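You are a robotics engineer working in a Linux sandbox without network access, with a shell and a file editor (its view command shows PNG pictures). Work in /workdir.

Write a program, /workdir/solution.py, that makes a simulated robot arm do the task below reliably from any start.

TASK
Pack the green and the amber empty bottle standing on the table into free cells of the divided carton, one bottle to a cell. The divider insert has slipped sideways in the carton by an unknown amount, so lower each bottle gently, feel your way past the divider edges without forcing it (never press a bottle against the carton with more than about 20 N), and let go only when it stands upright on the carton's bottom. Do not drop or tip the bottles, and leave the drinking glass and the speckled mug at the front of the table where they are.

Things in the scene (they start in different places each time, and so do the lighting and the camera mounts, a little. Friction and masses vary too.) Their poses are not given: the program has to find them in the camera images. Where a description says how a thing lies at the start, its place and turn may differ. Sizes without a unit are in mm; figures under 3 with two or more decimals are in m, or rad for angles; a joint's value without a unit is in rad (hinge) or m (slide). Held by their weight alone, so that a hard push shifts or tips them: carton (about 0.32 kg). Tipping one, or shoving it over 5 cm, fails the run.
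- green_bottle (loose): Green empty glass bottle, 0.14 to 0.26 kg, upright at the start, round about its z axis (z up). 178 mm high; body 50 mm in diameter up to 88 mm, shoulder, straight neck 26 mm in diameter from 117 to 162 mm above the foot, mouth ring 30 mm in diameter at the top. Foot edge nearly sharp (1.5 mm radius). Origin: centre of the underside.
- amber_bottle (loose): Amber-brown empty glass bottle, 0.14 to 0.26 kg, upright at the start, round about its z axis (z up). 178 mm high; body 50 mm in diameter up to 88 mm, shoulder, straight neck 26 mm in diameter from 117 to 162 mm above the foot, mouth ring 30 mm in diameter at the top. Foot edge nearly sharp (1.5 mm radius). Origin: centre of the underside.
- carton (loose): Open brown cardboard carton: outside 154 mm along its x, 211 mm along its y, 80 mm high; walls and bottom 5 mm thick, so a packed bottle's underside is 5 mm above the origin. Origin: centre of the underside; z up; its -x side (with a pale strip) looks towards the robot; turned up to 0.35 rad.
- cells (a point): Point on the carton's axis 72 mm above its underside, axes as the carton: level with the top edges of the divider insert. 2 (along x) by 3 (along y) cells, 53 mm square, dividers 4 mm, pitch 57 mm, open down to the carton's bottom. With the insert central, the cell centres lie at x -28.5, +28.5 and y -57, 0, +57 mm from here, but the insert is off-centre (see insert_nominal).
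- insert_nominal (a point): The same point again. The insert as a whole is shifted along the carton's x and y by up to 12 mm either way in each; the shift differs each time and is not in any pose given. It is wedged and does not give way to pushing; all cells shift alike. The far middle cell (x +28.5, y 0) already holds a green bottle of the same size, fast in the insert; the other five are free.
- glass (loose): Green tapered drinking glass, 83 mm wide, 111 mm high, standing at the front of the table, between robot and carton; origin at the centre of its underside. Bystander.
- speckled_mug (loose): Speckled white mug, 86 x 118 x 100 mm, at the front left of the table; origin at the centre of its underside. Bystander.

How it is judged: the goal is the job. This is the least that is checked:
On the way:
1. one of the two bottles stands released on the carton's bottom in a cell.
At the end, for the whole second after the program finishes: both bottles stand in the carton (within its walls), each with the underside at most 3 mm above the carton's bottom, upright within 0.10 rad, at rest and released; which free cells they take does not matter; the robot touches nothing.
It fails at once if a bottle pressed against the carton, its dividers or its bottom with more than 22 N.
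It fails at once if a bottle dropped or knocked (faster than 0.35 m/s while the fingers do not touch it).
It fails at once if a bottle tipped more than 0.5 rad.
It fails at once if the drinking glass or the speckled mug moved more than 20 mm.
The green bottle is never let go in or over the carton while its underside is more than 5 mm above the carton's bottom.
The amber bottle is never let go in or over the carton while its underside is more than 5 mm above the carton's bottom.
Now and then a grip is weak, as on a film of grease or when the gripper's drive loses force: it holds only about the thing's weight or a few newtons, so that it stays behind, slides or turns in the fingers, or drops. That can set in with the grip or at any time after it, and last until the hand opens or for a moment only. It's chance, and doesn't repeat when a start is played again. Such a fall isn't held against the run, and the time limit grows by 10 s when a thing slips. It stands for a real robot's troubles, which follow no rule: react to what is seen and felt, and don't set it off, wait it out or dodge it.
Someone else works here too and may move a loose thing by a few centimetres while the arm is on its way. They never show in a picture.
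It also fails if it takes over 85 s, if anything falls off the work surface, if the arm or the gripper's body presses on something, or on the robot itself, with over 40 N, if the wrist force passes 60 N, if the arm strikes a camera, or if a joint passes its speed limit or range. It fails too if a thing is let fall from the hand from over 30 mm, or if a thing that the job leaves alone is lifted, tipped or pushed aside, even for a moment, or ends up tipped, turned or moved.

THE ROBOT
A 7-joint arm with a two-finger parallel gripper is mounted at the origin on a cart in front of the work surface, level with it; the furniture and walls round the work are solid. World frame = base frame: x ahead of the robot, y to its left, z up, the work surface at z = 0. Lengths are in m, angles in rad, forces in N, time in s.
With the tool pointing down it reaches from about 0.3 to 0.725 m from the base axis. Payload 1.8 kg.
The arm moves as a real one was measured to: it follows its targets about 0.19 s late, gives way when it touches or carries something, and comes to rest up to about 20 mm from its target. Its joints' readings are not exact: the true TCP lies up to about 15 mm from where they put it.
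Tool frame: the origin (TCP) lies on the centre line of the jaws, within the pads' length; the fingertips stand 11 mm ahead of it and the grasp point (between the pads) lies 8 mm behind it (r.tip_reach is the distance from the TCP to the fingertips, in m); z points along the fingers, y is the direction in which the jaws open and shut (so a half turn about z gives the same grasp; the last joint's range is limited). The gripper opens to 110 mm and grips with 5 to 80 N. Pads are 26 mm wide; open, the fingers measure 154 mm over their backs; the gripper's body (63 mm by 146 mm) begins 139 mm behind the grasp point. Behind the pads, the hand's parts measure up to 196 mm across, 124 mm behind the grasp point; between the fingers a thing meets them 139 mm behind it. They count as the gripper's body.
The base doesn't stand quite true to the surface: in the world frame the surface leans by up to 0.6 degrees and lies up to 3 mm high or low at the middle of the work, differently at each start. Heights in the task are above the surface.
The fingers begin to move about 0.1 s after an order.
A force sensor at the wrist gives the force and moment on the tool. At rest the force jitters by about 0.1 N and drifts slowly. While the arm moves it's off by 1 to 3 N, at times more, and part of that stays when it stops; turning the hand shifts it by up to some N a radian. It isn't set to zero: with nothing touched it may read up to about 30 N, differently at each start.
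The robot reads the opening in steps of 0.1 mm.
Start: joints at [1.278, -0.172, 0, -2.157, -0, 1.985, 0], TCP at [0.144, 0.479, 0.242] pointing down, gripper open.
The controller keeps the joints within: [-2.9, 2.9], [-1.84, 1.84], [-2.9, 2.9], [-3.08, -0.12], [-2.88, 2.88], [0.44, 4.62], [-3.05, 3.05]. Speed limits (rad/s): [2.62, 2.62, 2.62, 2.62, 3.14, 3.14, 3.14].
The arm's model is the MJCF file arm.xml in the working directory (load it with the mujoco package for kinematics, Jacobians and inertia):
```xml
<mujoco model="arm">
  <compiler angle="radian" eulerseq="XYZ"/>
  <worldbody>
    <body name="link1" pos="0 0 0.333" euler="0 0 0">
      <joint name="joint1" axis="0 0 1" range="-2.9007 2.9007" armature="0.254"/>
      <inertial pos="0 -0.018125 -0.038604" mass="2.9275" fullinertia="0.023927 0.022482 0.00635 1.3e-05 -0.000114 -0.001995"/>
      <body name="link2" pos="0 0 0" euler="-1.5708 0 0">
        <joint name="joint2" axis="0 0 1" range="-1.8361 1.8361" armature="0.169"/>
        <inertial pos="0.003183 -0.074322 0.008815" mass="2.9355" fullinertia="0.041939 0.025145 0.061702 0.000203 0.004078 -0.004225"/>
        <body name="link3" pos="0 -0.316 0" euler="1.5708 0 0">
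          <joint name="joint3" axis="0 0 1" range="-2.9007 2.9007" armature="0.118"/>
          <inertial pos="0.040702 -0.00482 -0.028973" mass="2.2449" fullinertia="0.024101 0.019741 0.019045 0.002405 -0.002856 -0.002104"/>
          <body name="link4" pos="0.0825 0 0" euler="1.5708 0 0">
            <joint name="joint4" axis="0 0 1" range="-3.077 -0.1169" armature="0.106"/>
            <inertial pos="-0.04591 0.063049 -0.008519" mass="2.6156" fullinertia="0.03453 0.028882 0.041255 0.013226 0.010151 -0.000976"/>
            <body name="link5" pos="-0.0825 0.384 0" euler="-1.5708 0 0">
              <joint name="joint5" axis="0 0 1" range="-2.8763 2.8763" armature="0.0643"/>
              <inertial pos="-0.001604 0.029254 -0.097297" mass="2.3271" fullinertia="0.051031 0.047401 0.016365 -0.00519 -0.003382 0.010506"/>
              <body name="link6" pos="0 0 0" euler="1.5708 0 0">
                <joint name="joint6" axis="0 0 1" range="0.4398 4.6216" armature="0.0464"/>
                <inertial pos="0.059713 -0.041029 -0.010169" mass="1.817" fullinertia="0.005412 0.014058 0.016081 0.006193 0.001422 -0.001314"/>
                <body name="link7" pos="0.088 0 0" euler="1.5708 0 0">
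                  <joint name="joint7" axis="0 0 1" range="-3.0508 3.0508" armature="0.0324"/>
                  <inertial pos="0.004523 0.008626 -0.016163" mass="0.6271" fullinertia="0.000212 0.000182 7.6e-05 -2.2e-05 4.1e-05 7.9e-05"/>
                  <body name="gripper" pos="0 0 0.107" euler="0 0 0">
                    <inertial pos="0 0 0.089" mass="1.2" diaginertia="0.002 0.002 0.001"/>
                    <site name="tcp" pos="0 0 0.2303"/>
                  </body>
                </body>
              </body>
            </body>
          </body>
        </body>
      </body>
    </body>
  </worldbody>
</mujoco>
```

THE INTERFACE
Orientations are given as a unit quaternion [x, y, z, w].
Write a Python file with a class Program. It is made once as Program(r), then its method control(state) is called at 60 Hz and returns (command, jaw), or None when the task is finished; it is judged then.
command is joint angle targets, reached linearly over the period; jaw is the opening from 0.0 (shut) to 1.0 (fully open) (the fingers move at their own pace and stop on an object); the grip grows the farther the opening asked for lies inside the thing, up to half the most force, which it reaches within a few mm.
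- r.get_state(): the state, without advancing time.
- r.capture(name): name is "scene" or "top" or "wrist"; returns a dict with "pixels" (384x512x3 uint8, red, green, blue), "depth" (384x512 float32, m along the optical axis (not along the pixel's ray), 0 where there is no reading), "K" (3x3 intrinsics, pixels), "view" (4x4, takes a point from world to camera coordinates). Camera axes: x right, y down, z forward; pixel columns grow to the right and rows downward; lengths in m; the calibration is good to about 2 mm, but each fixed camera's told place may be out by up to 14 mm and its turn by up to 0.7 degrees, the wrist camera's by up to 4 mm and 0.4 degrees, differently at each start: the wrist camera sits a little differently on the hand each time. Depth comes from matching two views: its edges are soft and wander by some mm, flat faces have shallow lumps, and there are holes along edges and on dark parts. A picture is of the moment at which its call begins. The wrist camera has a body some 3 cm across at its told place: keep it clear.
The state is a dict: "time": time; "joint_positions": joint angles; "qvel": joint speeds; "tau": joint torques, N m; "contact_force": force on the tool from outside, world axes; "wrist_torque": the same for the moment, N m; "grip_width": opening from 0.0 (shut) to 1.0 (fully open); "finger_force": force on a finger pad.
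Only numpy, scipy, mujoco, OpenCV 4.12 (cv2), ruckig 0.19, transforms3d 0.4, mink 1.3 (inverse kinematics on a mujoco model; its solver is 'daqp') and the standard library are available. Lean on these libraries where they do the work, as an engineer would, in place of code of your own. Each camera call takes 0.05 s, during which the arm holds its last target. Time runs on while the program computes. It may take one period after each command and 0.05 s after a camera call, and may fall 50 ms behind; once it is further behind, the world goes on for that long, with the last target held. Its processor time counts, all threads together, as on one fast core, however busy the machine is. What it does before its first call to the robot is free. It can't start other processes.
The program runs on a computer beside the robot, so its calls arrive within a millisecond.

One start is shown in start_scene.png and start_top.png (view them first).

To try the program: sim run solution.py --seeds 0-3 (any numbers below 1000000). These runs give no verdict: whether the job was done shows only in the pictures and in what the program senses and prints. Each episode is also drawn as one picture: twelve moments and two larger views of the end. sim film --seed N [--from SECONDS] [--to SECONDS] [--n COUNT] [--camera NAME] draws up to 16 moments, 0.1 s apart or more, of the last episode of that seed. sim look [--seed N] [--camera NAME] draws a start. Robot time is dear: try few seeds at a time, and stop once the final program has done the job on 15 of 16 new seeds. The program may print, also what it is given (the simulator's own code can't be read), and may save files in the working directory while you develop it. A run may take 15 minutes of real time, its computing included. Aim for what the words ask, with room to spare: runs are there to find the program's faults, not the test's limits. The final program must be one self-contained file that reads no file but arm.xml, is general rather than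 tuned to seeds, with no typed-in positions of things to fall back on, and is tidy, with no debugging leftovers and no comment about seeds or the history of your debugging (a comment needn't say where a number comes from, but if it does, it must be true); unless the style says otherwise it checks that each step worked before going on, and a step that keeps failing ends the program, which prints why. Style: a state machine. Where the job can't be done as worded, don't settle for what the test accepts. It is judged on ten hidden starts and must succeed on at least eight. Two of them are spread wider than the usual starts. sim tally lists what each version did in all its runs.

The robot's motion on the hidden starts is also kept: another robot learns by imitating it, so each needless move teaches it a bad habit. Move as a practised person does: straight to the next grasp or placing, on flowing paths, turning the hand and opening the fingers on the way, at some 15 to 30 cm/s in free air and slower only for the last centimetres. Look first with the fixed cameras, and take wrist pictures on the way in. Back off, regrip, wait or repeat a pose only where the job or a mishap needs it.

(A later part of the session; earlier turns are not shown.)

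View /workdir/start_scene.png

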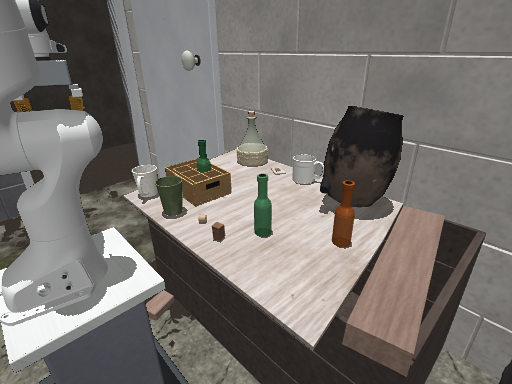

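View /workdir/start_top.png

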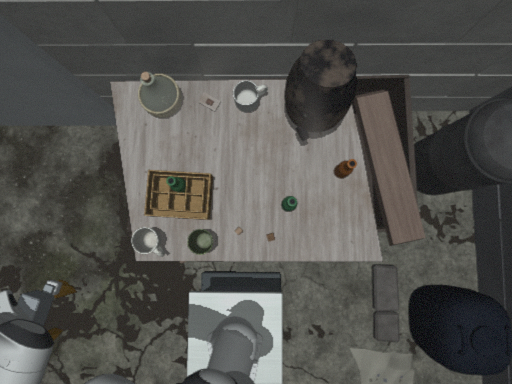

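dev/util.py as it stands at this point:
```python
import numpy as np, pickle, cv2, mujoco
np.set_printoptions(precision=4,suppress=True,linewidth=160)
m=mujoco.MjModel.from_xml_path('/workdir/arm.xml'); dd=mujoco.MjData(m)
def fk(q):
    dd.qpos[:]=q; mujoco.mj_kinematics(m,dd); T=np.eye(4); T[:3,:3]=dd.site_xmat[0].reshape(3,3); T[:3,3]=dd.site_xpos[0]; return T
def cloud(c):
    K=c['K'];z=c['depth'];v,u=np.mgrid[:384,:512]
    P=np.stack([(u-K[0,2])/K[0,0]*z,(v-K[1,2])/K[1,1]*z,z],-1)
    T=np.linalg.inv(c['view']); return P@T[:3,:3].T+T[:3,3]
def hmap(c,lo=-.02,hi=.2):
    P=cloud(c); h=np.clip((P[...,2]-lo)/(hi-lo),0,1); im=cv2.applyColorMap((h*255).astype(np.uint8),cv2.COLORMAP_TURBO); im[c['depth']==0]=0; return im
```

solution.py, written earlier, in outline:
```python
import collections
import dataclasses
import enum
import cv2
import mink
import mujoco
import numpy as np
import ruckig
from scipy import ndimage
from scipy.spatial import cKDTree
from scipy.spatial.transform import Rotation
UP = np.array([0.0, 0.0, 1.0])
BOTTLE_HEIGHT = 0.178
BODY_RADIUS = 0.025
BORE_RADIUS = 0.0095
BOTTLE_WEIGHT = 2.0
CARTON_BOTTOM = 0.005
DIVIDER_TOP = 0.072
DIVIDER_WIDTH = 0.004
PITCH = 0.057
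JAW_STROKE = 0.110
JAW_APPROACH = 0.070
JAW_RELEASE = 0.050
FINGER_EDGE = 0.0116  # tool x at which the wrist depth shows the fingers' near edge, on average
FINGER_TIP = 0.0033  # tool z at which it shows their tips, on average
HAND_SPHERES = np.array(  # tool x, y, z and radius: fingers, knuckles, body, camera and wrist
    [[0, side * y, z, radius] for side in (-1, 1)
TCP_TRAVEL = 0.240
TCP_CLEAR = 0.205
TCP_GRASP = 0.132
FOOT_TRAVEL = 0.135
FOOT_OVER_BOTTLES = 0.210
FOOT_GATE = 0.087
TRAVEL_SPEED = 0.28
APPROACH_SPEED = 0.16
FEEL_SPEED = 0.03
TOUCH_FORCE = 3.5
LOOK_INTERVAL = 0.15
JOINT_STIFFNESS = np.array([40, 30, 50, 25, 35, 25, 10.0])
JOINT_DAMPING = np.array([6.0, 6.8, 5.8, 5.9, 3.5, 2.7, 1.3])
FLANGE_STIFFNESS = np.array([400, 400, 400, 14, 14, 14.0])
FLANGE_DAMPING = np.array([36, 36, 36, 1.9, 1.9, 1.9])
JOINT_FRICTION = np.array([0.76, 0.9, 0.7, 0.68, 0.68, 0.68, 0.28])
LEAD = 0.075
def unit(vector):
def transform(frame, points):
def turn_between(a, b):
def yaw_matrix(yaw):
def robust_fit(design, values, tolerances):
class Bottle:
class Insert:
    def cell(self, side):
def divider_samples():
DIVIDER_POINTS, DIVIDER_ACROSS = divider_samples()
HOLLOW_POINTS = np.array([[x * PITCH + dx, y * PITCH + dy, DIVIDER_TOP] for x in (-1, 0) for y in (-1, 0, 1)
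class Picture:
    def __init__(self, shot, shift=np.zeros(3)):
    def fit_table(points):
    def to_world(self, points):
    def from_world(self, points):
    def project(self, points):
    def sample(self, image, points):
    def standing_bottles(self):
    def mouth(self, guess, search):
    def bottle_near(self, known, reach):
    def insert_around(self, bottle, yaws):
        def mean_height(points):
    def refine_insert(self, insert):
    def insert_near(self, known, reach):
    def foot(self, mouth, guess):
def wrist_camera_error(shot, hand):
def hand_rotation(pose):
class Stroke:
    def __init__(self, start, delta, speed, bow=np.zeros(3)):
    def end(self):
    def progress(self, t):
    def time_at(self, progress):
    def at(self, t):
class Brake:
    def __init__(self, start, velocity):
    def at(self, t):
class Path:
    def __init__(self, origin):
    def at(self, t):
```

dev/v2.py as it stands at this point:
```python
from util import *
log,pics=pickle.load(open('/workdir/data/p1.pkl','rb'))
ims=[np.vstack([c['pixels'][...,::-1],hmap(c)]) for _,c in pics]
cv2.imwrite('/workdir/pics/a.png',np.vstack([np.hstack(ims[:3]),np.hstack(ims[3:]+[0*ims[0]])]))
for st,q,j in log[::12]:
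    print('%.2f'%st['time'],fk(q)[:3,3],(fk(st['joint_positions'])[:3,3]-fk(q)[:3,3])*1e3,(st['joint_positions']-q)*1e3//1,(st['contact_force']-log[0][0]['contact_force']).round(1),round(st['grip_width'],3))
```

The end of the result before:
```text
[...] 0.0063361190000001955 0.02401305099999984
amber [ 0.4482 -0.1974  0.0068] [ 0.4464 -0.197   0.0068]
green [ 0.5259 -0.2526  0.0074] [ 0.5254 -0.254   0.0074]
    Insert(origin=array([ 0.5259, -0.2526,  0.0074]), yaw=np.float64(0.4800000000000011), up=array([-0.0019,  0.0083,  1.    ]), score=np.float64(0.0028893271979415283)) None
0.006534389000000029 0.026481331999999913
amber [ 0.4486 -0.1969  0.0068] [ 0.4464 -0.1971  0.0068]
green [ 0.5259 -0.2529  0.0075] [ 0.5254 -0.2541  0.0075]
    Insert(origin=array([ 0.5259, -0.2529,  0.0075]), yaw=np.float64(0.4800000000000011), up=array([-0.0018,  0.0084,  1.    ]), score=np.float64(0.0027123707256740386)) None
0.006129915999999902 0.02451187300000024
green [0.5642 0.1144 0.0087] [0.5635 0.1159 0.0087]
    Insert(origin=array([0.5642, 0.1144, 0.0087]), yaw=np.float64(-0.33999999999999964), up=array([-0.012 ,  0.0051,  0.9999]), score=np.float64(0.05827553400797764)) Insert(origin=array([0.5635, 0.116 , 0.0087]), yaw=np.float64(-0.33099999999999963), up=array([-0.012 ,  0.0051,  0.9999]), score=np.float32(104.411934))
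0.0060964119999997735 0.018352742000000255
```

```bash
cd /workdir; cat > dev/tail.py <<'E'


# ---- development logging
import pickle as _pk, time as _time, os as _os
_Base = Program
class _R:
    def __init__(s, r, p): s.r, s.p = r, p
    def get_state(s): return s.r.get_state()
    def capture(s, n):
        st = s.r.get_state(); c = s.r.capture(n)
        s.p.pics.append(dict(name=n, shot=c, state=st, err=s.p.camera_error, grip=s.p.grip, insert=s.p.insert, bottle=s.p.bottle, phase=s.p.phase)); return c
class Program(_Base):
    def __init__(s, r):
        s.pics, s.log, s.phase = [], [], ''
        super().__init__(_R(r, s)); s.file = '/workdir/data/run_%d_%d.pkl' % (_time.time() % 1e6 * 100, _os.getpid()); print('LOG', s.file); s.saved = 0
    def say(s, t):
        if t.isupper(): s.phase = t
        super().say(t)
    def save(s):
        f = lambda o: dataclasses.asdict(o) if dataclasses.is_dataclass(o) else o
        _pk.dump((s.log, [{k: f(v) for k, v in p.items()} for p in s.pics]), open(s.file, 'wb'))
    def control(s, st):
        try: out = super().control(st)
        except Exception: s.save(); raise
        if out is None: s.save(); return None
        s.log.append(dict(st, cmd=out[0], jaw=out[1], ref=s.path.at(st['time']), phase=s.phase, trim=s.arm.trim.copy(), fh=s.foot_height if s.grip and s.sides else 0))
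        if len(s.log) % 10 == 0:
            with open(s.file + '.part', 'ab') as f: _pk.dump(s.log[-10:], f)
        return out
E
cat > dev/go.sh <<'E'
#!/bin/bash
# usage: go.sh seeds [extra patch file]
cd /workdir; cat solution.py $2 dev/tail.py > dev/logged.py
sim run dev/logged.py --seeds $1 > dev/out.txt 2>&1
awk '/^seed [0-9]+:/{s=$2; sub(":","",s)} /LOG/{system("mv "$2" data/r"s".pkl 2>/dev/null || rm -f data/r"s".pkl; mv "$2".part data/r"s".part"); next} {print}' dev/out.txt
E
chmod +x dev/go.sh; dev/go.sh 0
```

```text
seed 0: ran (19.85 s, 0.3 s of it while the program computed)
  peaks (forces smoothed over 0.04 s; joint_speed as a share of its limit): {'wrist_N': 4.7, 'joint_speed': 0.3}
  printed:
      0.00 s  SURVEY
      0.12 s  REACH
      3.62 s  GRASP
      4.22 s  CARRY
      6.85 s  INSERT
      8.72 s  touch at 4.1 mm
      8.72 s  RELEASE
      9.48 s  mouth error [-0.2  0.1 -0.2]
      9.48 s  REACH
     11.93 s  GRASP
     12.57 s  CARRY
     15.20 s  INSERT
     16.95 s  touch at 4.6 mm
     16.95 s  RELEASE
     17.72 s  mouth error [ 0.6 -0.  -0. ]
     18.25 s  both bottles are packed
seed 0 drawn, picture: /workdir/pics/film_10_0.png
1 run
```

View /workdir/pics/film_10_0.png

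```bash
cd /workdir/dev; cat > show.py <<'E'
from util import *
import sys
s=sys.argv[1];a,b,k=float(sys.argv[2]),float(sys.argv[3]),int(sys.argv[4])
try: log,pics=pickle.load(open(f'/workdir/data/r{s}.pkl','rb'))
except FileNotFoundError:
    log=[];f=open(f'/workdir/data/r{s}.part','rb')
    try:
        while 1: log+=pickle.load(f)
    except EOFError: pass
np.set_printoptions(formatter={'float':lambda x:'%6.1f'%x})
for l in [l for l in log if a<=l['time']<=b][::k]:
    p=fk(l['joint_positions'])[:3,3]
    print('%5.2f %-7s'%(l['time'],l['phase']),p*1e3,(p-l['ref'][:3])*1e3,'F',l['contact_force']-log[0]['contact_force'],'T',(l['wrist_torque']-log[0]['wrist_torque'])*100,'w %.1f j %.0f ff %.1f fh %.1f'%(l['grip_width']*110,l['jaw']*110,l['finger_force'],l['fh']*1e3))
E
python3 show.py 0 2 10.5 4
cat > ov.py <<'E'
from util import *
import sys;sys.path.insert(0,'/workdir');import solution as S
s=sys.argv[1];a,b,k=float(sys.argv[2]),float(sys.argv[3]),int(sys.argv[4])
log,pics=pickle.load(open(f'/workdir/data/r{s}.pkl','rb'));ims=[]
np.set_printoptions(precision=2)
W=[p for p in pics if p['name']=='wrist']
for i,p in enumerate(W):
    t=p['state']['time']
    if not a<=t<=b: continue
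    H=fk(p['state']['joint_positions']);P=S.Picture(p['shot'],H[:3,:3]@p['err']);h=np.linalg.inv(P.table)@H;n=W[min(i+1,len(W)-1)]
    im=cv2.resize(P.rgb[...,::-1],None,fx=2,fy=2,interpolation=cv2.INTER_CUBIC)
    def dots(pts,c):
        for u in P.project(pts): cv2.circle(im,tuple(int(x) for x in np.rint((u+.5)*2-.5)),1,c,-1)
    msg='%.2f %s'%(t,p['phase'])
    if n['grip'] and p['phase'] in('CARRY','INSERT','BACK_OFF'):
        g=n['grip'];an=np.linspace(0,6.28,24);C=np.c_[np.cos(an),np.sin(an),0*an]
        dots(S.transform(h,g['foot']+.025*C),(0,0,255));dots(S.transform(h,g['mouth']+.0095*C),(0,255,255));msg+=' mouth %s foot %s'%(g['mouth']*1e3,g['foot']*1e3)
        I=n['insert'];dots(P.from_world(I['origin'])+S.DIVIDER_POINTS[::2]@S.yaw_matrix(I['yaw']).T,(255,0,0));msg+=' ins %s yaw %.3f up %s sc %.0f'%(I['origin']*1e3,I['yaw'],I['up'][:2]*1e3,I['score'])
    elif n['bottle']: msg+=' bottle %s'%(n['bottle']['foot']*1e3)
    print(msg);im=im[40:600,200:840].copy();cv2.putText(im,'%.2f'%t,(5,25),0,.8,(255,255,255),2);ims.append(im)
ims=ims[::-1][::k][::-1][-9:];ims+=[0*ims[0]]*(-len(ims)%3)
cv2.imwrite('/workdir/pics/a.png',np.vstack([np.hstack(ims[i:i+3]) for i in range(0,len(ims),3)]))
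E
python3 ov.py 0 0 16 5
```

View /workdir/pics/a.png

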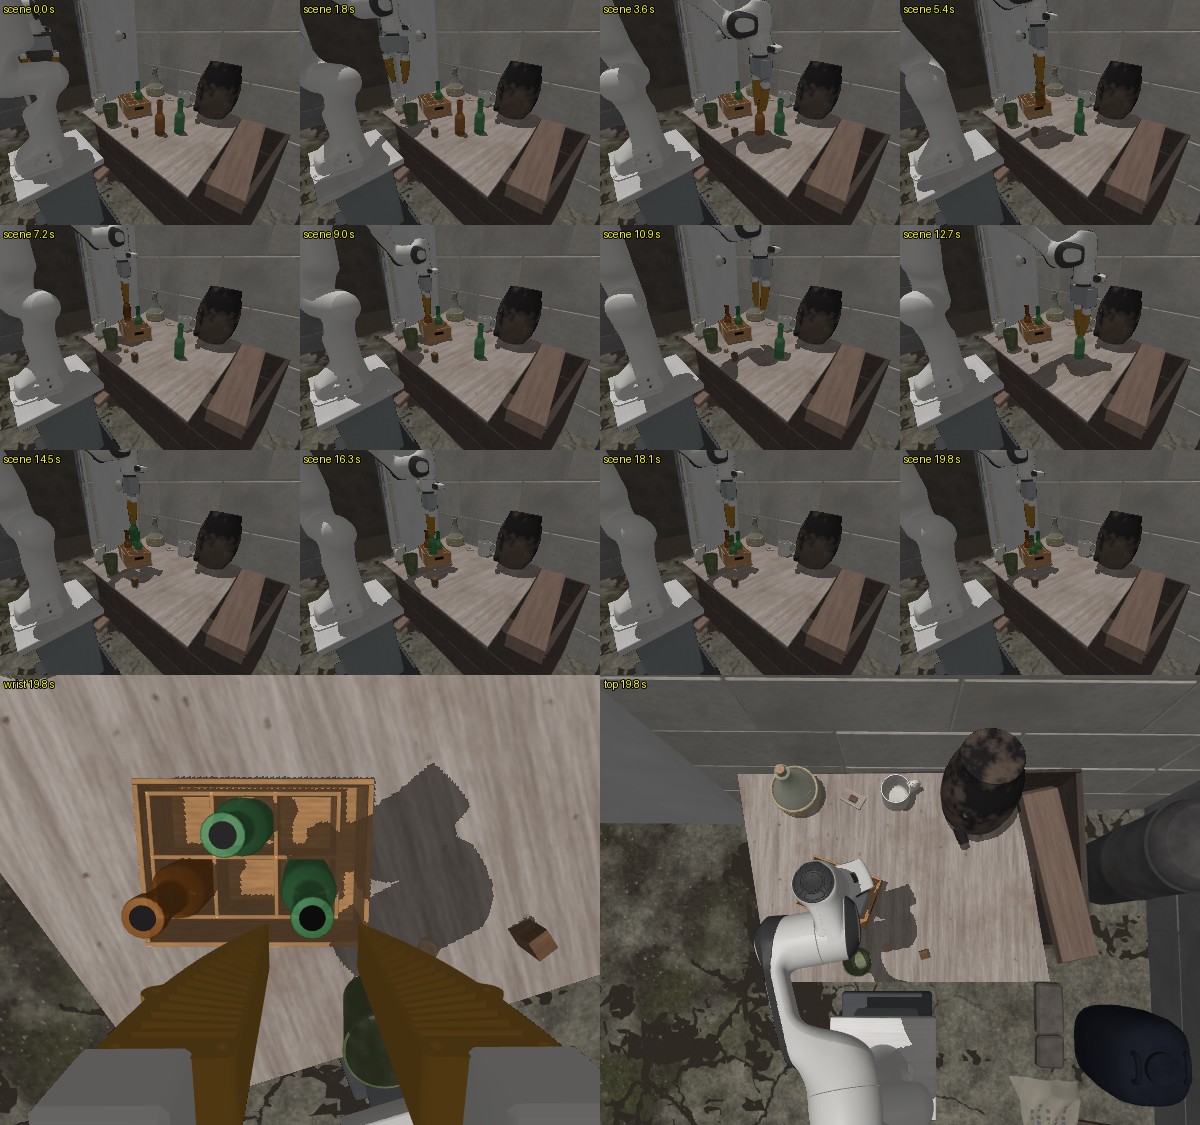

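```text
 2.00 REACH   [ 348.1   94.3  237.3] [  -0.5    0.1   -1.0] F [   0.5   -0.3    0.1] T [ -13.8   19.9    9.0] w 70.0 j 70 ff 0.0 fh 0.0
 2.07 REACH   [ 356.1   77.3  237.3] [  -0.2    0.1   -0.9] F [   0.7   -0.7   -0.4] T [ -15.2   20.9    9.8] w 70.0 j 70 ff 0.0 fh 0.0
 2.13 REACH   [ 363.7   60.2  237.3] [  -0.1    0.0   -0.8] F [   0.1   -0.2    0.4] T [ -14.3   21.8   10.5] w 70.0 j 70 ff 0.0 fh 0.0
 2.20 REACH   [ 371.2   43.3  237.5] [  -0.1    0.2   -0.5] F [  -0.5   -0.7    0.1] T [ -14.6   22.9   11.2] w 70.0 j 70 ff 0.0 fh 0.0
 2.27 REACH   [ 378.4   26.4  237.7] [  -0.2    0.5   -0.3] F [   0.4    0.2    0.5] T [ -12.1   24.6   12.0] w 70.0 j 70 ff 0.0 fh 0.0
 2.33 REACH   [ 385.6    9.3  237.8] [  -0.3    0.5   -0.0] F [   0.7    0.8    0.2] T [ -13.2   25.8   12.9] w 70.0 j 70 ff 0.0 fh 0.0
 2.45 REACH   [ 398.2  -21.2  237.9] [  -0.2    0.1    0.2] F [   0.6   -0.2   -0.2] T [ -19.4   22.4   13.2] w 70.0 j 70 ff 0.0 fh 0.0
 2.52 REACH   [ 404.9  -38.5  237.7] [  -0.5    0.2    0.1] F [  -0.2   -0.7   -0.4] T [ -11.1   27.3   12.9] w 70.0 j 70 ff 0.0 fh 0.0
 2.58 REACH   [ 411.8  -55.5  237.5] [  -0.5    0.5   -0.0] F [   0.1   -0.5    0.1] T [ -12.1   28.6   15.7] w 70.0 j 70 ff 0.0 fh 0.0
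 2.70 REACH   [ 424.1  -86.2  237.3] [  -0.1    0.3   -0.1] F [   0.8   -0.8   -0.4] T [ -27.2   24.0   14.9] w 70.0 j 70 ff 0.0 fh 0.0
 2.77 REACH   [ 430.6 -103.5  237.2] [  -0.2    0.5   -0.2] F [   1.5    1.0   -1.1] T [  -8.3   31.1   16.4] w 70.0 j 70 ff 0.0 fh 0.0
 2.88 REACH   [ 441.3 -135.6  238.6] [   0.7    1.5   -0.5] F [   1.0   -0.4   -0.5] T [   2.7   30.3   18.3] w 70.0 j 70 ff 0.0 fh 0.0
 2.95 REACH   [ 446.1 -155.4  240.6] [   1.5    0.6    0.0] F [   1.4   -0.8    0.6] T [ -12.5   29.8   19.5] w 70.0 j 70 ff 0.0 fh 0.0
 3.02 REACH   [ 448.8 -173.0  241.4] [   1.7   -0.6    1.2] F [   0.8   -3.7    2.4] T [ -31.4   23.2   18.1] w 70.0 j 70 ff 0.0 fh 0.0
 3.13 REACH   [ 448.7 -193.3  232.5] [   0.3   -2.9    2.3] F [   0.4   -2.6    1.2] T [ -37.5   32.9   19.7] w 70.0 j 70 ff 0.0 fh 0.0
 3.20 REACH   [ 448.3 -197.4  222.3] [  -0.8   -3.7    1.9] F [  -0.3   -3.7    1.0] T [ -38.4   46.1   19.1] w 70.0 j 70 ff 0.0 fh 0.0
 3.27 REACH   [ 448.6 -196.4  210.1] [  -0.2   -1.7    0.7] F [   1.0   -1.0    0.4] T [ -10.0   31.8   19.8] w 70.0 j 70 ff 0.0 fh 0.0
 3.38 REACH   [ 447.8 -194.0  189.0] [   0.1    1.3   -1.1] F [   0.4   -0.6   -1.2] T [  -4.4   34.3   20.0] w 70.0 j 70 ff 0.0 fh 0.0
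 3.45 REACH   [ 447.4 -193.8  178.4] [  -0.3    1.5   -1.0] F [   0.2   -0.6    0.4] T [  -4.7   37.7   19.8] w 70.0 j 70 ff 0.0 fh 0.0
 3.57 REACH   [ 447.9 -194.9  161.2] [   0.2    0.2    0.6] F [   0.3   -1.3    0.3] T [  -4.5   40.6   20.4] w 70.0 j 70 ff 0.0 fh 0.0
 3.63 GRASP   [ 448.1 -195.9  151.4] [   0.4   -0.8    0.6] F [  -0.1   -0.9   -1.1] T [  -7.6   38.3   21.0] w 70.0 j 42 ff 0.0 fh 0.0
 3.70 GRASP   [ 448.1 -196.4  143.2] [   0.4   -1.3    0.2] F [   0.3   -1.5   -1.0] T [ -13.1   37.9   19.9] w 70.0 j 42 ff 0.0 fh 0.0
 3.77 GRASP   [ 448.0 -196.2  137.9] [   0.2   -1.0   -0.6] F [   0.5   -0.9   -1.3] T [  -7.8   36.4   20.9] w 60.9 j 42 ff 0.0 fh 0.0
 3.83 GRASP   [ 447.7 -195.9  135.9] [  -0.1   -0.7   -0.9] F [   0.6   -0.9   -0.8] T [  -6.8   34.7   19.9] w 46.8 j 40 ff 0.0 fh 0.0
 3.90 GRASP   [ 447.7 -195.7  136.0] [  -0.1   -0.5   -0.5] F [   0.6   -0.9   -0.4] T [  -7.3   36.1   20.9] w 43.2 j 36 ff 0.0 fh 0.0
 3.97 GRASP   [ 448.0 -195.8  136.6] [   0.1   -0.6    0.1] F [   0.4   -0.7    0.1] T [  -6.5   37.1   19.9] w 40.8 j 32 ff 0.0 fh 0.0
 4.03 GRASP   [ 448.1 -195.8  136.9] [   0.3   -0.7    0.4] F [   0.2   -0.5    0.3] T [  -5.2   36.6   21.7] w 37.2 j 28 ff 0.0 fh 0.0
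 4.10 GRASP   [ 448.0 -195.8  136.8] [   0.2   -0.7    0.3] F [   0.3   -0.7    0.0] T [  -4.5   38.9   20.5] w 33.3 j 24 ff 0.0 fh 0.0
 4.17 GRASP   [ 448.1 -195.8  136.8] [   0.2   -0.6    0.3] F [   0.4   -0.5    0.0] T [   2.0   34.1   21.2] w 29.3 j 20 ff 0.1 fh 0.0
 4.23 CARRY   [ 448.1 -195.8  136.8] [   0.3   -0.6    0.4] F [   0.7   -0.2   -0.5] T [  15.8   25.8   20.5] w 25.7 j 0 ff 38.9 fh 7.7
 4.35 CARRY   [ 448.0 -195.7  136.7] [   0.1   -0.5    0.1] F [   0.7   -0.8    0.2] T [ -12.3   34.5   20.2] w 25.6 j 0 ff 40.0 fh 7.7
 4.42 CARRY   [ 448.0 -195.8  137.4] [   0.2   -0.6   -0.6] F [   0.3   -0.5   -3.0] T [  -1.6   33.4   21.1] w 23.2 j 0 ff 35.7 fh 8.3
 4.53 CARRY   [ 447.4 -195.5  144.2] [  -0.4   -0.4   -2.8] F [   0.8   -0.3   -4.9] T [  -9.3   34.2   21.0] w 23.2 j 0 ff 34.8 fh 14.9
 4.60 CARRY   [ 447.2 -195.5  153.4] [  -0.6   -0.5   -4.1] F [   1.1   -0.6   -3.6] T [ -11.4   30.5   20.8] w 23.2 j 0 ff 34.8 fh 24.1
 4.67 CARRY   [ 447.1 -195.3  167.4] [  -0.6   -0.4   -4.3] F [   0.5   -1.7   -4.4] T [ -10.7   36.9   19.4] w 23.2 j 0 ff 34.8 fh 38.2
 4.78 CARRY   [ 447.3 -194.9  200.5] [  -0.4   -0.2   -1.2] F [   0.1   -1.2   -3.0] T [  -5.7   38.3   20.2] w 23.2 j 0 ff 34.8 fh 71.1
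 4.85 CARRY   [ 447.5 -194.6  220.7] [   0.0   -0.5    1.1] F [   0.6   -2.0   -1.7] T [ -18.8   36.0   20.0] w 23.2 j 0 ff 34.8 fh 91.3
 4.92 CARRY   [ 447.3 -193.2  238.8] [   0.5   -1.2    2.6] F [   1.3   -1.9   -0.4] T [ -24.7   28.2   20.8] w 23.2 j 0 ff 34.8 fh 109.5
 5.03 CARRY   [ 443.8 -183.0  261.9] [   0.7   -2.5    3.3] F [   1.1   -2.1   -1.0] T [ -22.1   30.5   19.7] w 23.2 j 0 ff 34.8 fh 132.8
 5.10 CARRY   [ 440.5 -172.0  269.8] [   0.9   -3.5    3.9] F [  -0.2   -4.0   -0.3] T [ -73.4   40.3   20.8] w 23.2 j 0 ff 34.8 fh 140.6
 5.17 CARRY   [ 437.0 -156.1  272.9] [   1.5   -3.1    3.3] F [   0.2   -3.5   -1.5] T [ -33.6   33.7   19.9] w 23.2 j 0 ff 34.8 fh 143.1
 5.28 CARRY   [ 429.5 -121.4  271.1] [   0.6    0.1    0.4] F [   1.0   -0.1   -2.3] T [  13.1   35.6   19.2] w 23.2 j 0 ff 34.8 fh 141.2
 5.35 CARRY   [ 425.6 -101.6  269.4] [  -0.7    1.5   -1.2] F [   0.0    0.1   -2.1] T [   6.1   47.7   21.1] w 23.2 j 0 ff 34.8 fh 139.3
 5.47 CARRY   [ 422.6  -70.0  269.0] [  -1.2    1.4   -1.2] F [  -0.4   -1.4   -2.3] T [ -15.5   40.8   20.2] w 23.2 j 0 ff 34.8 fh 138.8
 5.53 CARRY   [ 422.5  -53.1  269.7] [  -1.2    0.4   -0.4] F [   0.6   -0.6   -1.6] T [  -3.7   38.0   19.6] w 23.2 j 0 ff 34.8 fh 139.3
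 5.60 CARRY   [ 423.6  -37.0  270.4] [  -0.9   -1.2    0.6] F [   0.2   -0.9   -1.5] T [ -10.6   37.0   20.0] w 23.2 j 0 ff 34.8 fh 140.0
 5.72 CARRY   [ 427.6   -7.5  270.4] [  -0.3   -2.3    0.9] F [   0.5   -2.7   -1.2] T [ -20.4   35.8   19.9] w 23.2 j 0 ff 34.8 fh 132.6
 5.78 CARRY   [ 430.4   10.0  269.7] [  -0.8   -1.9    0.4] F [  -0.6   -1.9   -1.5] T [  -9.3   54.3   19.7] w 23.2 j 0 ff 34.8 fh 131.9
 5.85 CARRY   [ 434.3   27.2  269.0] [  -0.9   -1.5   -0.3] F [   0.6   -1.3   -2.6] T [ -11.7   34.4   20.2] w 23.2 j 0 ff 34.8 fh 131.4
 5.97 CARRY   [ 441.8   57.0  269.6] [  -0.4    0.5   -1.1] F [   1.8   -0.2   -1.2] T [  -0.3   28.1   19.9] w 23.2 j 0 ff 34.8 fh 131.3
 6.03 CARRY   [ 445.9   72.8  271.0] [  -0.9    1.1   -1.0] F [  -0.6   -0.5   -2.1] T [  -2.3   60.5   19.7] w 23.2 j 0 ff 34.8 fh 132.7
 6.10 CARRY   [ 451.9   87.6  273.0] [  -1.5    0.5   -0.5] F [  -0.6   -0.2   -1.7] T [  -5.7   57.7   18.9] w 23.2 j 0 ff 34.8 fh 135.9
 6.22 CARRY   [ 468.0  114.3  275.9] [  -1.0   -0.6    1.2] F [   0.1   -1.2   -0.6] T [   8.9   35.5   20.1] w 23.2 j 0 ff 34.8 fh 137.1
 6.28 CARRY   [ 478.8  129.4  276.0] [  -0.4   -1.2    1.4] F [  -1.1   -1.5   -1.7] T [ -15.2   43.8   19.3] w 23.2 j 0 ff 34.8 fh 137.1
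 6.40 CARRY   [ 500.3  155.6  275.5] [   0.8   -1.5    0.9] F [   0.1   -0.7   -2.5] T [  -6.0   39.1   19.7] w 23.2 j 0 ff 34.8 fh 136.3
 6.47 CARRY   [ 511.9  169.7  274.6] [   2.0    0.0    1.3] F [   0.5   -0.3   -1.4] T [   8.2   25.5   18.9] w 23.2 j 0 ff 34.8 fh 135.3
 6.53 CARRY   [ 521.1  180.7  271.6] [   2.5    1.4    1.8] F [   0.5    0.4   -0.3] T [  23.4   21.5   18.6] w 23.2 j 0 ff 34.8 fh 132.1
 6.65 CARRY   [ 530.3  190.6  258.3] [   2.2    2.3    1.3] F [   2.4    0.4   -1.5] T [  14.6   10.2   18.6] w 23.2 j 0 ff 34.8 fh 118.9
 6.72 CARRY   [ 531.4  191.9  248.5] [   1.7    2.0    0.5] F [   2.8    0.7   -1.5] T [  22.4    8.3   19.8] w 23.2 j 0 ff 34.8 fh 109.0
 6.78 CARRY   [ 531.0  191.3  239.1] [   0.5    1.1   -0.1] F [   0.0   -1.0   -3.0] T [  -7.3   41.0   19.0] w 23.2 j 0 ff 34.8 fh 99.7
 6.90 INSERT  [ 531.0  190.0  227.8] [  -0.5    0.0   -1.0] F [   0.3   -0.9   -2.6] T [  -9.4   35.9   20.5] w 23.2 j 0 ff 34.8 fh 88.5
 6.97 INSERT  [ 530.9  190.0  225.5] [  -0.6   -0.1   -1.3] F [  -0.4   -0.9   -3.9] T [  -7.2   47.3   18.7] w 23.2 j 0 ff 34.8 fh 86.1
 7.03 INSERT  [ 531.0  190.6  225.6] [  -0.3    0.0    0.1] F [   0.6   -1.1   -1.6] T [  -5.2   34.1   19.8] w 23.2 j 0 ff 34.8 fh 86.2
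 7.10 INSERT  [ 531.1  191.2  225.1] [  -0.2    0.5    1.5] F [   0.3   -0.1   -1.7] T [   2.7   36.0   20.8] w 23.2 j 0 ff 34.8 fh 85.7
 7.17 INSERT  [ 531.2  191.4  223.7] [  -0.2    0.7    2.2] F [   0.5   -0.3   -1.2] T [  -3.8   34.5   19.8] w 23.2 j 0 ff 34.8 fh 84.4
 7.23 INSERT  [ 531.4  191.5  221.7] [  -0.0    0.7    2.1] F [   0.5   -0.2   -1.8] T [  -3.3   34.9   19.5] w 23.2 j 0 ff 34.8 fh 82.3
 7.30 INSERT  [ 531.5  191.5  219.0] [   0.1    0.8    1.4] F [   0.5   -0.7   -2.0] T [  -5.7   33.6   19.7] w 23.2 j 0 ff 34.8 fh 79.6
 7.37 INSERT  [ 531.4  191.6  215.9] [   0.0    0.8    0.3] F [   0.6   -0.6   -2.0] T [  -5.5   34.7   19.8] w 23.2 j 0 ff 34.8 fh 76.5
 7.43 INSERT  [ 531.3  191.6  213.0] [  -0.1    0.8   -0.5] F [   0.4   -0.4   -2.2] T [  -4.2   33.7   19.0] w 23.2 j 0 ff 34.8 fh 73.7
 7.50 INSERT  [ 531.3  191.5  210.6] [  -0.2    0.8   -1.0] F [   0.5   -0.6   -2.1] T [  -4.7   35.0   19.1] w 23.2 j 0 ff 34.8 fh 71.2
 7.57 INSERT  [ 531.3  191.5  208.6] [  -0.3    0.7   -0.9] F [   0.7   -0.5   -2.4] T [  -4.9   34.8   18.8] w 23.2 j 0 ff 34.8 fh 69.3
 7.63 INSERT  [ 531.2  191.4  207.2] [  -0.4    0.7   -0.3] F [   0.4   -0.7   -2.1] T [  -5.7   37.0   18.8] w 23.2 j 0 ff 34.8 fh 67.9
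 7.70 INSERT  [ 531.1  191.3  206.0] [  -0.5    0.6    0.4] F [   0.4   -0.5   -2.0] T [  -5.7   36.0   19.1] w 23.2 j 0 ff 34.8 fh 66.6
 7.77 INSERT  [ 531.2  191.3  204.6] [  -0.4    0.6    1.0] F [   0.4   -0.5   -1.8] T [  -6.8   33.6   19.5] w 23.2 j 0 ff 34.8 fh 65.2
 7.83 INSERT  [ 531.3  191.4  202.7] [  -0.4    0.7    1.2] F [   0.5   -0.5   -1.7] T [  -4.5   34.8   19.4] w 23.2 j 0 ff 34.8 fh 63.4
 7.90 INSERT  [ 531.5  191.4  200.3] [  -0.2    0.7    1.3] F [   0.5   -0.3   -1.0] T [  -5.1   37.1   19.9] w 23.2 j 0 ff 34.8 fh 60.9
 7.97 INSERT  [ 531.6  191.4  196.1] [  -0.1    0.8    1.4] F [   0.4   -0.5   -0.9] T [  -3.0   35.4   19.9] w 23.2 j 0 ff 34.8 fh 56.8
 8.03 INSERT  [ 531.9  191.3  190.1] [   0.1    0.7    1.1] F [   0.4   -0.9   -1.9] T [  -3.2   34.2   21.5] w 23.2 j 0 ff 34.8 fh 50.7
 8.10 INSERT  [ 532.1  191.2  183.4] [   0.1    0.6    0.4] F [   0.5   -0.5   -1.7] T [  -3.2   39.2   19.1] w 23.2 j 0 ff 34.8 fh 44.0
 8.17 INSERT  [ 532.0  191.3  176.8] [  -0.0    0.6   -0.2] F [  -0.1   -0.8   -2.0] T [  -5.6   37.3   18.6] w 23.2 j 0 ff 34.8 fh 37.5
 8.23 INSERT  [ 532.1  191.3  170.7] [  -0.1    0.7   -0.3] F [   0.3   -0.6   -1.7] T [  -3.0   38.8   19.5] w 23.2 j 0 ff 34.8 fh 31.3
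 8.30 INSERT  [ 532.1  191.4  164.9] [  -0.1    0.8   -0.1] F [   0.7   -0.8   -2.0] T [  -3.1   40.6   19.8] w 23.2 j 0 ff 34.8 fh 25.5
 8.37 INSERT  [ 532.2  191.4  159.2] [  -0.2    0.8    0.2] F [   0.1   -1.2   -2.1] T [  -1.4   43.6   19.6] w 23.2 j 0 ff 34.8 fh 19.9
 8.43 INSERT  [ 532.2  191.4  153.7] [  -0.2    0.9    0.6] F [  -0.2   -0.9   -1.9] T [   0.5   46.0   19.2] w 23.2 j 0 ff 34.8 fh 14.3
 8.50 INSERT  [ 532.3  191.3  148.4] [  -0.3    0.8    0.5] F [   0.3   -0.5   -2.6] T [   1.1   45.2   18.6] w 23.2 j 0 ff 34.8 fh 9.1
 8.57 INSERT  [ 532.2  191.2  144.7] [  -0.4    0.7   -0.1] F [   0.5   -0.7   -3.0] T [  -0.6   46.2   19.5] w 23.2 j 0 ff 34.8 fh 5.3
 8.63 INSERT  [ 532.7  191.0  143.5] [   0.1    0.5    0.9] F [   0.1   -1.2    0.3] T [ -13.5   59.6   19.2] w 23.2 j 0 ff 34.8 fh 4.1
 8.70 INSERT  [ 532.8  191.0  143.5] [   0.1    0.5    2.9] F [  -0.7   -1.0    1.8] T [ -16.5   76.9   18.4] w 23.2 j 0 ff 34.8 fh 4.1
 8.77 RELEASE [ 532.9  191.1  143.4] [   0.2    0.6    5.6] F [  -0.7   -1.2    3.3] T [ -24.9   81.0   17.2] w 23.2 j 29 ff 34.8 fh 4.0
 8.83 RELEASE [ 533.1  191.2  143.1] [   0.4    0.7    6.0] F [  -1.1   -1.4    5.1] T [ -32.9   86.2   19.7] w 23.1 j 37 ff 40.4 fh 3.7
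 8.90 RELEASE [ 533.1  191.1  143.1] [   0.4    0.7    5.1] F [   0.2   -0.6    0.3] T [  -2.8   44.0   19.8] w 27.7 j 45 ff 0.1 fh 3.7
 8.97 RELEASE [ 532.9  191.0  142.6] [   0.1    0.5    2.7] F [   0.1   -1.0    0.4] T [  -5.5   38.1   19.3] w 34.7 j 50 ff 0.0 fh 3.2
 9.03 RELEASE [ 532.6  191.0  141.9] [  -0.1    0.5    0.2] F [   0.5   -0.9    0.5] T [  -3.9   33.9   19.2] w 42.6 j 50 ff 0.0 fh 2.5
 9.10 RELEASE [ 532.4  190.8  141.2] [  -0.4    0.4   -1.4] F [   0.3   -0.8    0.2] T [  -4.6   34.0   19.8] w 48.2 j 50 ff 0.0 fh 1.8
 9.17 RELEASE [ 532.2  190.8  140.8] [  -0.5    0.3   -2.1] F [   0.1   -0.9   -0.6] T [  -6.5   41.2   17.6] w 49.5 j 50 ff 0.0 fh 1.4
 9.23 RELEASE [ 532.5  190.9  142.4] [  -0.2    0.4   -2.4] F [   0.3   -0.6   -1.2] T [  -4.3   36.8   18.7] w 50.0 j 50 ff 0.0 fh 3.0
 9.30 RELEASE [ 533.1  191.1  146.9] [   0.5    0.5   -2.5] F [   0.5   -0.9   -2.0] T [  -3.9   34.7   18.9] w 50.0 j 50 ff 0.0 fh 7.5
 9.37 RELEASE [ 533.4  191.1  155.3] [   1.0    0.5   -2.6] F [   0.6   -0.6   -1.8] T [  -2.9   33.4   19.3] w 50.0 j 50 ff 0.0 fh 15.9
 9.43 REACH   [ 533.4  190.9  167.8] [   1.1    0.3   -2.2] F [   0.7   -0.2   -0.5] T [  -4.5   35.5   19.1] w 50.0 j 70 ff 0.0 fh 39.8
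 9.55 REACH   [ 532.6  190.2  195.9] [   0.8   -0.4   -0.2] F [   0.9   -0.7    0.0] T [  -5.9   37.0   19.3] w 50.0 j 70 ff 0.0 fh 56.5
 9.62 REACH   [ 532.3  190.0  212.5] [   0.7   -0.7    1.0] F [   1.6   -0.7    1.1] T [  -6.0   34.7   20.4] w 54.8 j 70 ff 0.0 fh 73.1
 9.68 REACH   [ 531.7  189.5  227.4] [   0.4   -0.4    1.8] F [   0.9   -0.4    1.5] T [   0.7   37.0   19.6] w 66.1 j 70 ff 0.0 fh 88.1
 9.75 REACH   [ 531.2  187.6  239.2] [  -0.0    0.6    2.1] F [   0.3    0.3    1.7] T [  11.1   37.9   18.3] w 69.0 j 70 ff 0.0 fh 99.8
 9.82 REACH   [ 530.9  182.5  246.7] [  -0.2    1.8    2.0] F [   0.5    1.4    1.5] T [  20.1   37.2   18.7] w 69.7 j 70 ff 0.0 fh 107.3
 9.88 REACH   [ 531.0  173.0  249.7] [  -0.0    2.6    1.4] F [  -0.0    1.2    1.3] T [  20.7   38.7   19.4] w 69.9 j 70 ff 0.0 fh 110.3
 9.95 REACH   [ 531.2  158.7  249.6] [   0.1    2.4    0.3] F [  -0.1    1.5    0.1] T [  15.2   40.3   19.6] w 70.0 j 70 ff 0.0 fh 110.1
10.02 REACH   [ 531.5  140.7  248.1] [   0.3    1.3   -0.8] F [   0.1    1.2   -1.0] T [   3.7   35.9   20.4] w 70.0 j 70 ff 0.0 fh 108.6
10.08 REACH   [ 532.0  120.8  246.8] [   0.7   -0.2   -1.5] F [   0.8   -0.1   -0.4] T [  -4.5   34.1   19.4] w 70.0 j 70 ff 0.0 fh 107.2
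10.15 REACH   [ 532.3  100.8  246.2] [   0.9   -1.6   -1.5] F [   0.6   -0.0   -1.0] T [ -12.0   33.4   19.6] w 70.0 j 70 ff 0.0 fh 106.5
10.22 REACH   [ 532.4   81.7  246.3] [   0.9   -2.0   -0.8] F [  -0.3   -0.5   -0.0] T [ -12.4   33.5   18.6] w 70.0 j 70 ff 0.0 fh 106.5
10.28 REACH   [ 532.2   63.6  246.5] [   0.6   -1.4    0.1] F [  -0.0   -1.3   -0.1] T [ -10.3   34.1   18.3] w 70.0 j 70 ff 0.0 fh 106.7
10.35 REACH   [ 531.9   46.2  246.7] [   0.2   -0.2    0.9] F [   0.4   -1.4   -0.4] T [  -8.0   35.6   19.5] w 70.0 j 70 ff 0.0 fh 106.8
10.42 REACH   [ 531.7   28.7  246.5] [  -0.0    1.0    1.3] F [   0.3   -0.0    0.7] T [  -4.9   36.1   18.0] w 70.0 j 70 ff 0.0 fh 106.6
10.48 REACH   [ 531.7   10.8  245.9] [  -0.2    1.7    1.3] F [   1.3   -0.5    0.3] T [  -6.1   31.9   19.4] w 70.0 j 70 ff 0.0 fh 106.0
0.00 SURVEY bottle [ 457.38 -176.25   -3.06]
2.35 REACH bottle [ 457.38 -176.25   -3.06]
2.58 REACH bottle [ 452.39 -194.39    6.32]
2.82 REACH bottle [ 450.42 -195.91    5.64]
3.03 REACH bottle [ 448.23 -196.7     4.7 ]
3.27 REACH bottle [ 448.13 -196.27    4.49]
3.50 REACH bottle [ 448.13 -196.27    4.49]
4.23 CARRY mouth [ -0.56   0.35 -45.75] foot [ -1.53  -1.96 132.24] ins [562.04 121.67  -0.88] yaw -0.400 up [ 2.07 -8.04] sc 0
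4.47 CARRY mouth [ -0.64   0.32 -45.55] foot [ -1.44  -0.75 132.45] ins [562.04 121.67  -0.88] yaw -0.400 up [ 2.07 -8.04] sc 0
4.70 CARRY mouth [ -0.64   0.3  -45.49] foot [ -1.17  -0.55 132.51] ins [562.04 121.67  -0.88] yaw -0.400 up [ 2.07 -8.04] sc 0
4.93 CARRY mouth [ -0.5    0.3  -45.83] foot [ -1.31  -0.77 132.17] ins [562.04 121.67  -0.88] yaw -0.400 up [ 2.07 -8.04] sc 0
5.17 CARRY mouth [ -0.64   0.29 -45.52] foot [ -1.17  -0.57 132.48] ins [562.04 121.67  -0.88] yaw -0.400 up [ 2.07 -8.04] sc 0
5.40 CARRY mouth [ -0.51   0.26 -45.7 ] foot [ -1.31  -0.82 132.3 ] ins [562.04 121.67  -0.88] yaw -0.400 up [ 2.07 -8.04] sc 0
5.63 CARRY mouth [ -0.49   0.27 -45.77] foot [ -1.29  -0.8  132.22] ins [561.95 115.53   5.98] yaw -0.332 up [-8.25  5.73] sc 90
5.87 CARRY mouth [ -0.56   0.27 -45.57] foot [ -1.37  -0.8  132.42] ins [564.04 116.3    7.03] yaw -0.335 up [-10.97   4.3 ] sc 107
6.10 CARRY mouth [ -0.52   0.25 -45.64] foot [ -1.32  -0.82 132.36] ins [566.15 116.82   7.74] yaw -0.335 up [-13.73   3.85] sc 103
6.33 CARRY mouth [ -0.49   0.24 -45.67] foot [ -1.29  -0.84 132.33] ins [567.66 116.94   8.  ] yaw -0.338 up [-14.85   3.53] sc 82
6.57 CARRY mouth [ -0.52   0.29 -45.63] foot [ -1.32  -0.78 132.37] ins [569.39 116.8    7.95] yaw -0.335 up [-16.06   3.81] sc 66
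6.80 CARRY mouth [ -0.5    0.34 -45.7 ] foot [ -1.08  -1.   132.3 ] ins [569.56 117.83   7.9 ] yaw -0.332 up [-16.5    3.14] sc 67
9.43 RELEASE bottle [ 532.68 -236.78   -3.7 ]
10.68 REACH bottle [ 532.68 -236.78   -3.7 ]
10.92 REACH bottle [ 530.41 -255.13    6.41]
11.15 REACH bottle [ 528.02 -256.08    5.56]
11.38 REACH bottle [ 525.45 -256.32    4.45]
11.62 REACH bottle [ 525.65 -255.86    4.3 ]
11.85 REACH bottle [ 525.65 -255.86    4.3 ]
12.58 CARRY mouth [  0.03   0.26 -46.21] foot [ -0.49  -0.55 131.78] ins [569.56 117.83   7.9 ] yaw -0.332 up [-16.5    3.14] sc 67
12.82 CARRY mouth [  0.06   0.32 -46.27] foot [ -0.49  -0.75 131.73] ins [569.56 117.83   7.9 ] yaw -0.332 up [-16.5    3.14] sc 67
13.05 CARRY mouth [  0.03   0.25 -46.26] foot [ -0.52  -0.81 131.73] ins [569.56 117.83   7.9 ] yaw -0.332 up [-16.5    3.14] sc 67
13.28 CARRY mouth [  0.11   0.27 -46.43] foot [ -0.43  -0.79 131.57] ins [569.56 117.83   7.9 ] yaw -0.332 up [-16.5    3.14] sc 67
13.52 CARRY mouth [  0.01   0.25 -46.15] foot [ -0.54  -0.81 131.85] ins [569.56 117.83   7.9 ] yaw -0.332 up [-16.5    3.14] sc 67
13.75 CARRY mouth [  0.04   0.25 -46.21] foot [ -0.5   -0.81 131.79] ins [569.56 117.83   7.9 ] yaw -0.332 up [-16.5    3.14] sc 67
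13.98 CARRY mouth [  0.08   0.23 -46.32] foot [ -0.46  -0.83 131.68] ins [560.39 112.4    3.97] yaw -0.333 up [-6.57  8.97] sc 92
14.22 CARRY mouth [  0.06   0.26 -46.31] foot [ -0.48  -0.8  131.68] ins [562.64 113.69   5.31] yaw -0.333 up [-9.14  7.3 ] sc 92
14.45 CARRY mouth [  0.16   0.28 -46.44] foot [ -0.63  -0.76 131.56] ins [564.84 115.2    6.62] yaw -0.333 up [-11.87   5.63] sc 75
14.68 CARRY mouth [  0.09   0.26 -46.3 ] foot [ -0.49  -1.05 131.7 ] ins [565.86 116.1    7.02] yaw -0.333 up [-12.72   4.76] sc 72
14.92 CARRY mouth [  0.04   0.38 -46.15] foot [ -0.53  -0.93 131.85] ins [565.87 117.34   7.16] yaw -0.333 up [-13.27   3.96] sc 78
15.15 CARRY mouth [  0.04   0.33 -46.25] foot [ -0.53  -0.98 131.74] ins [565.77 117.37   7.  ] yaw -0.330 up [-12.79   3.94] sc 73
```

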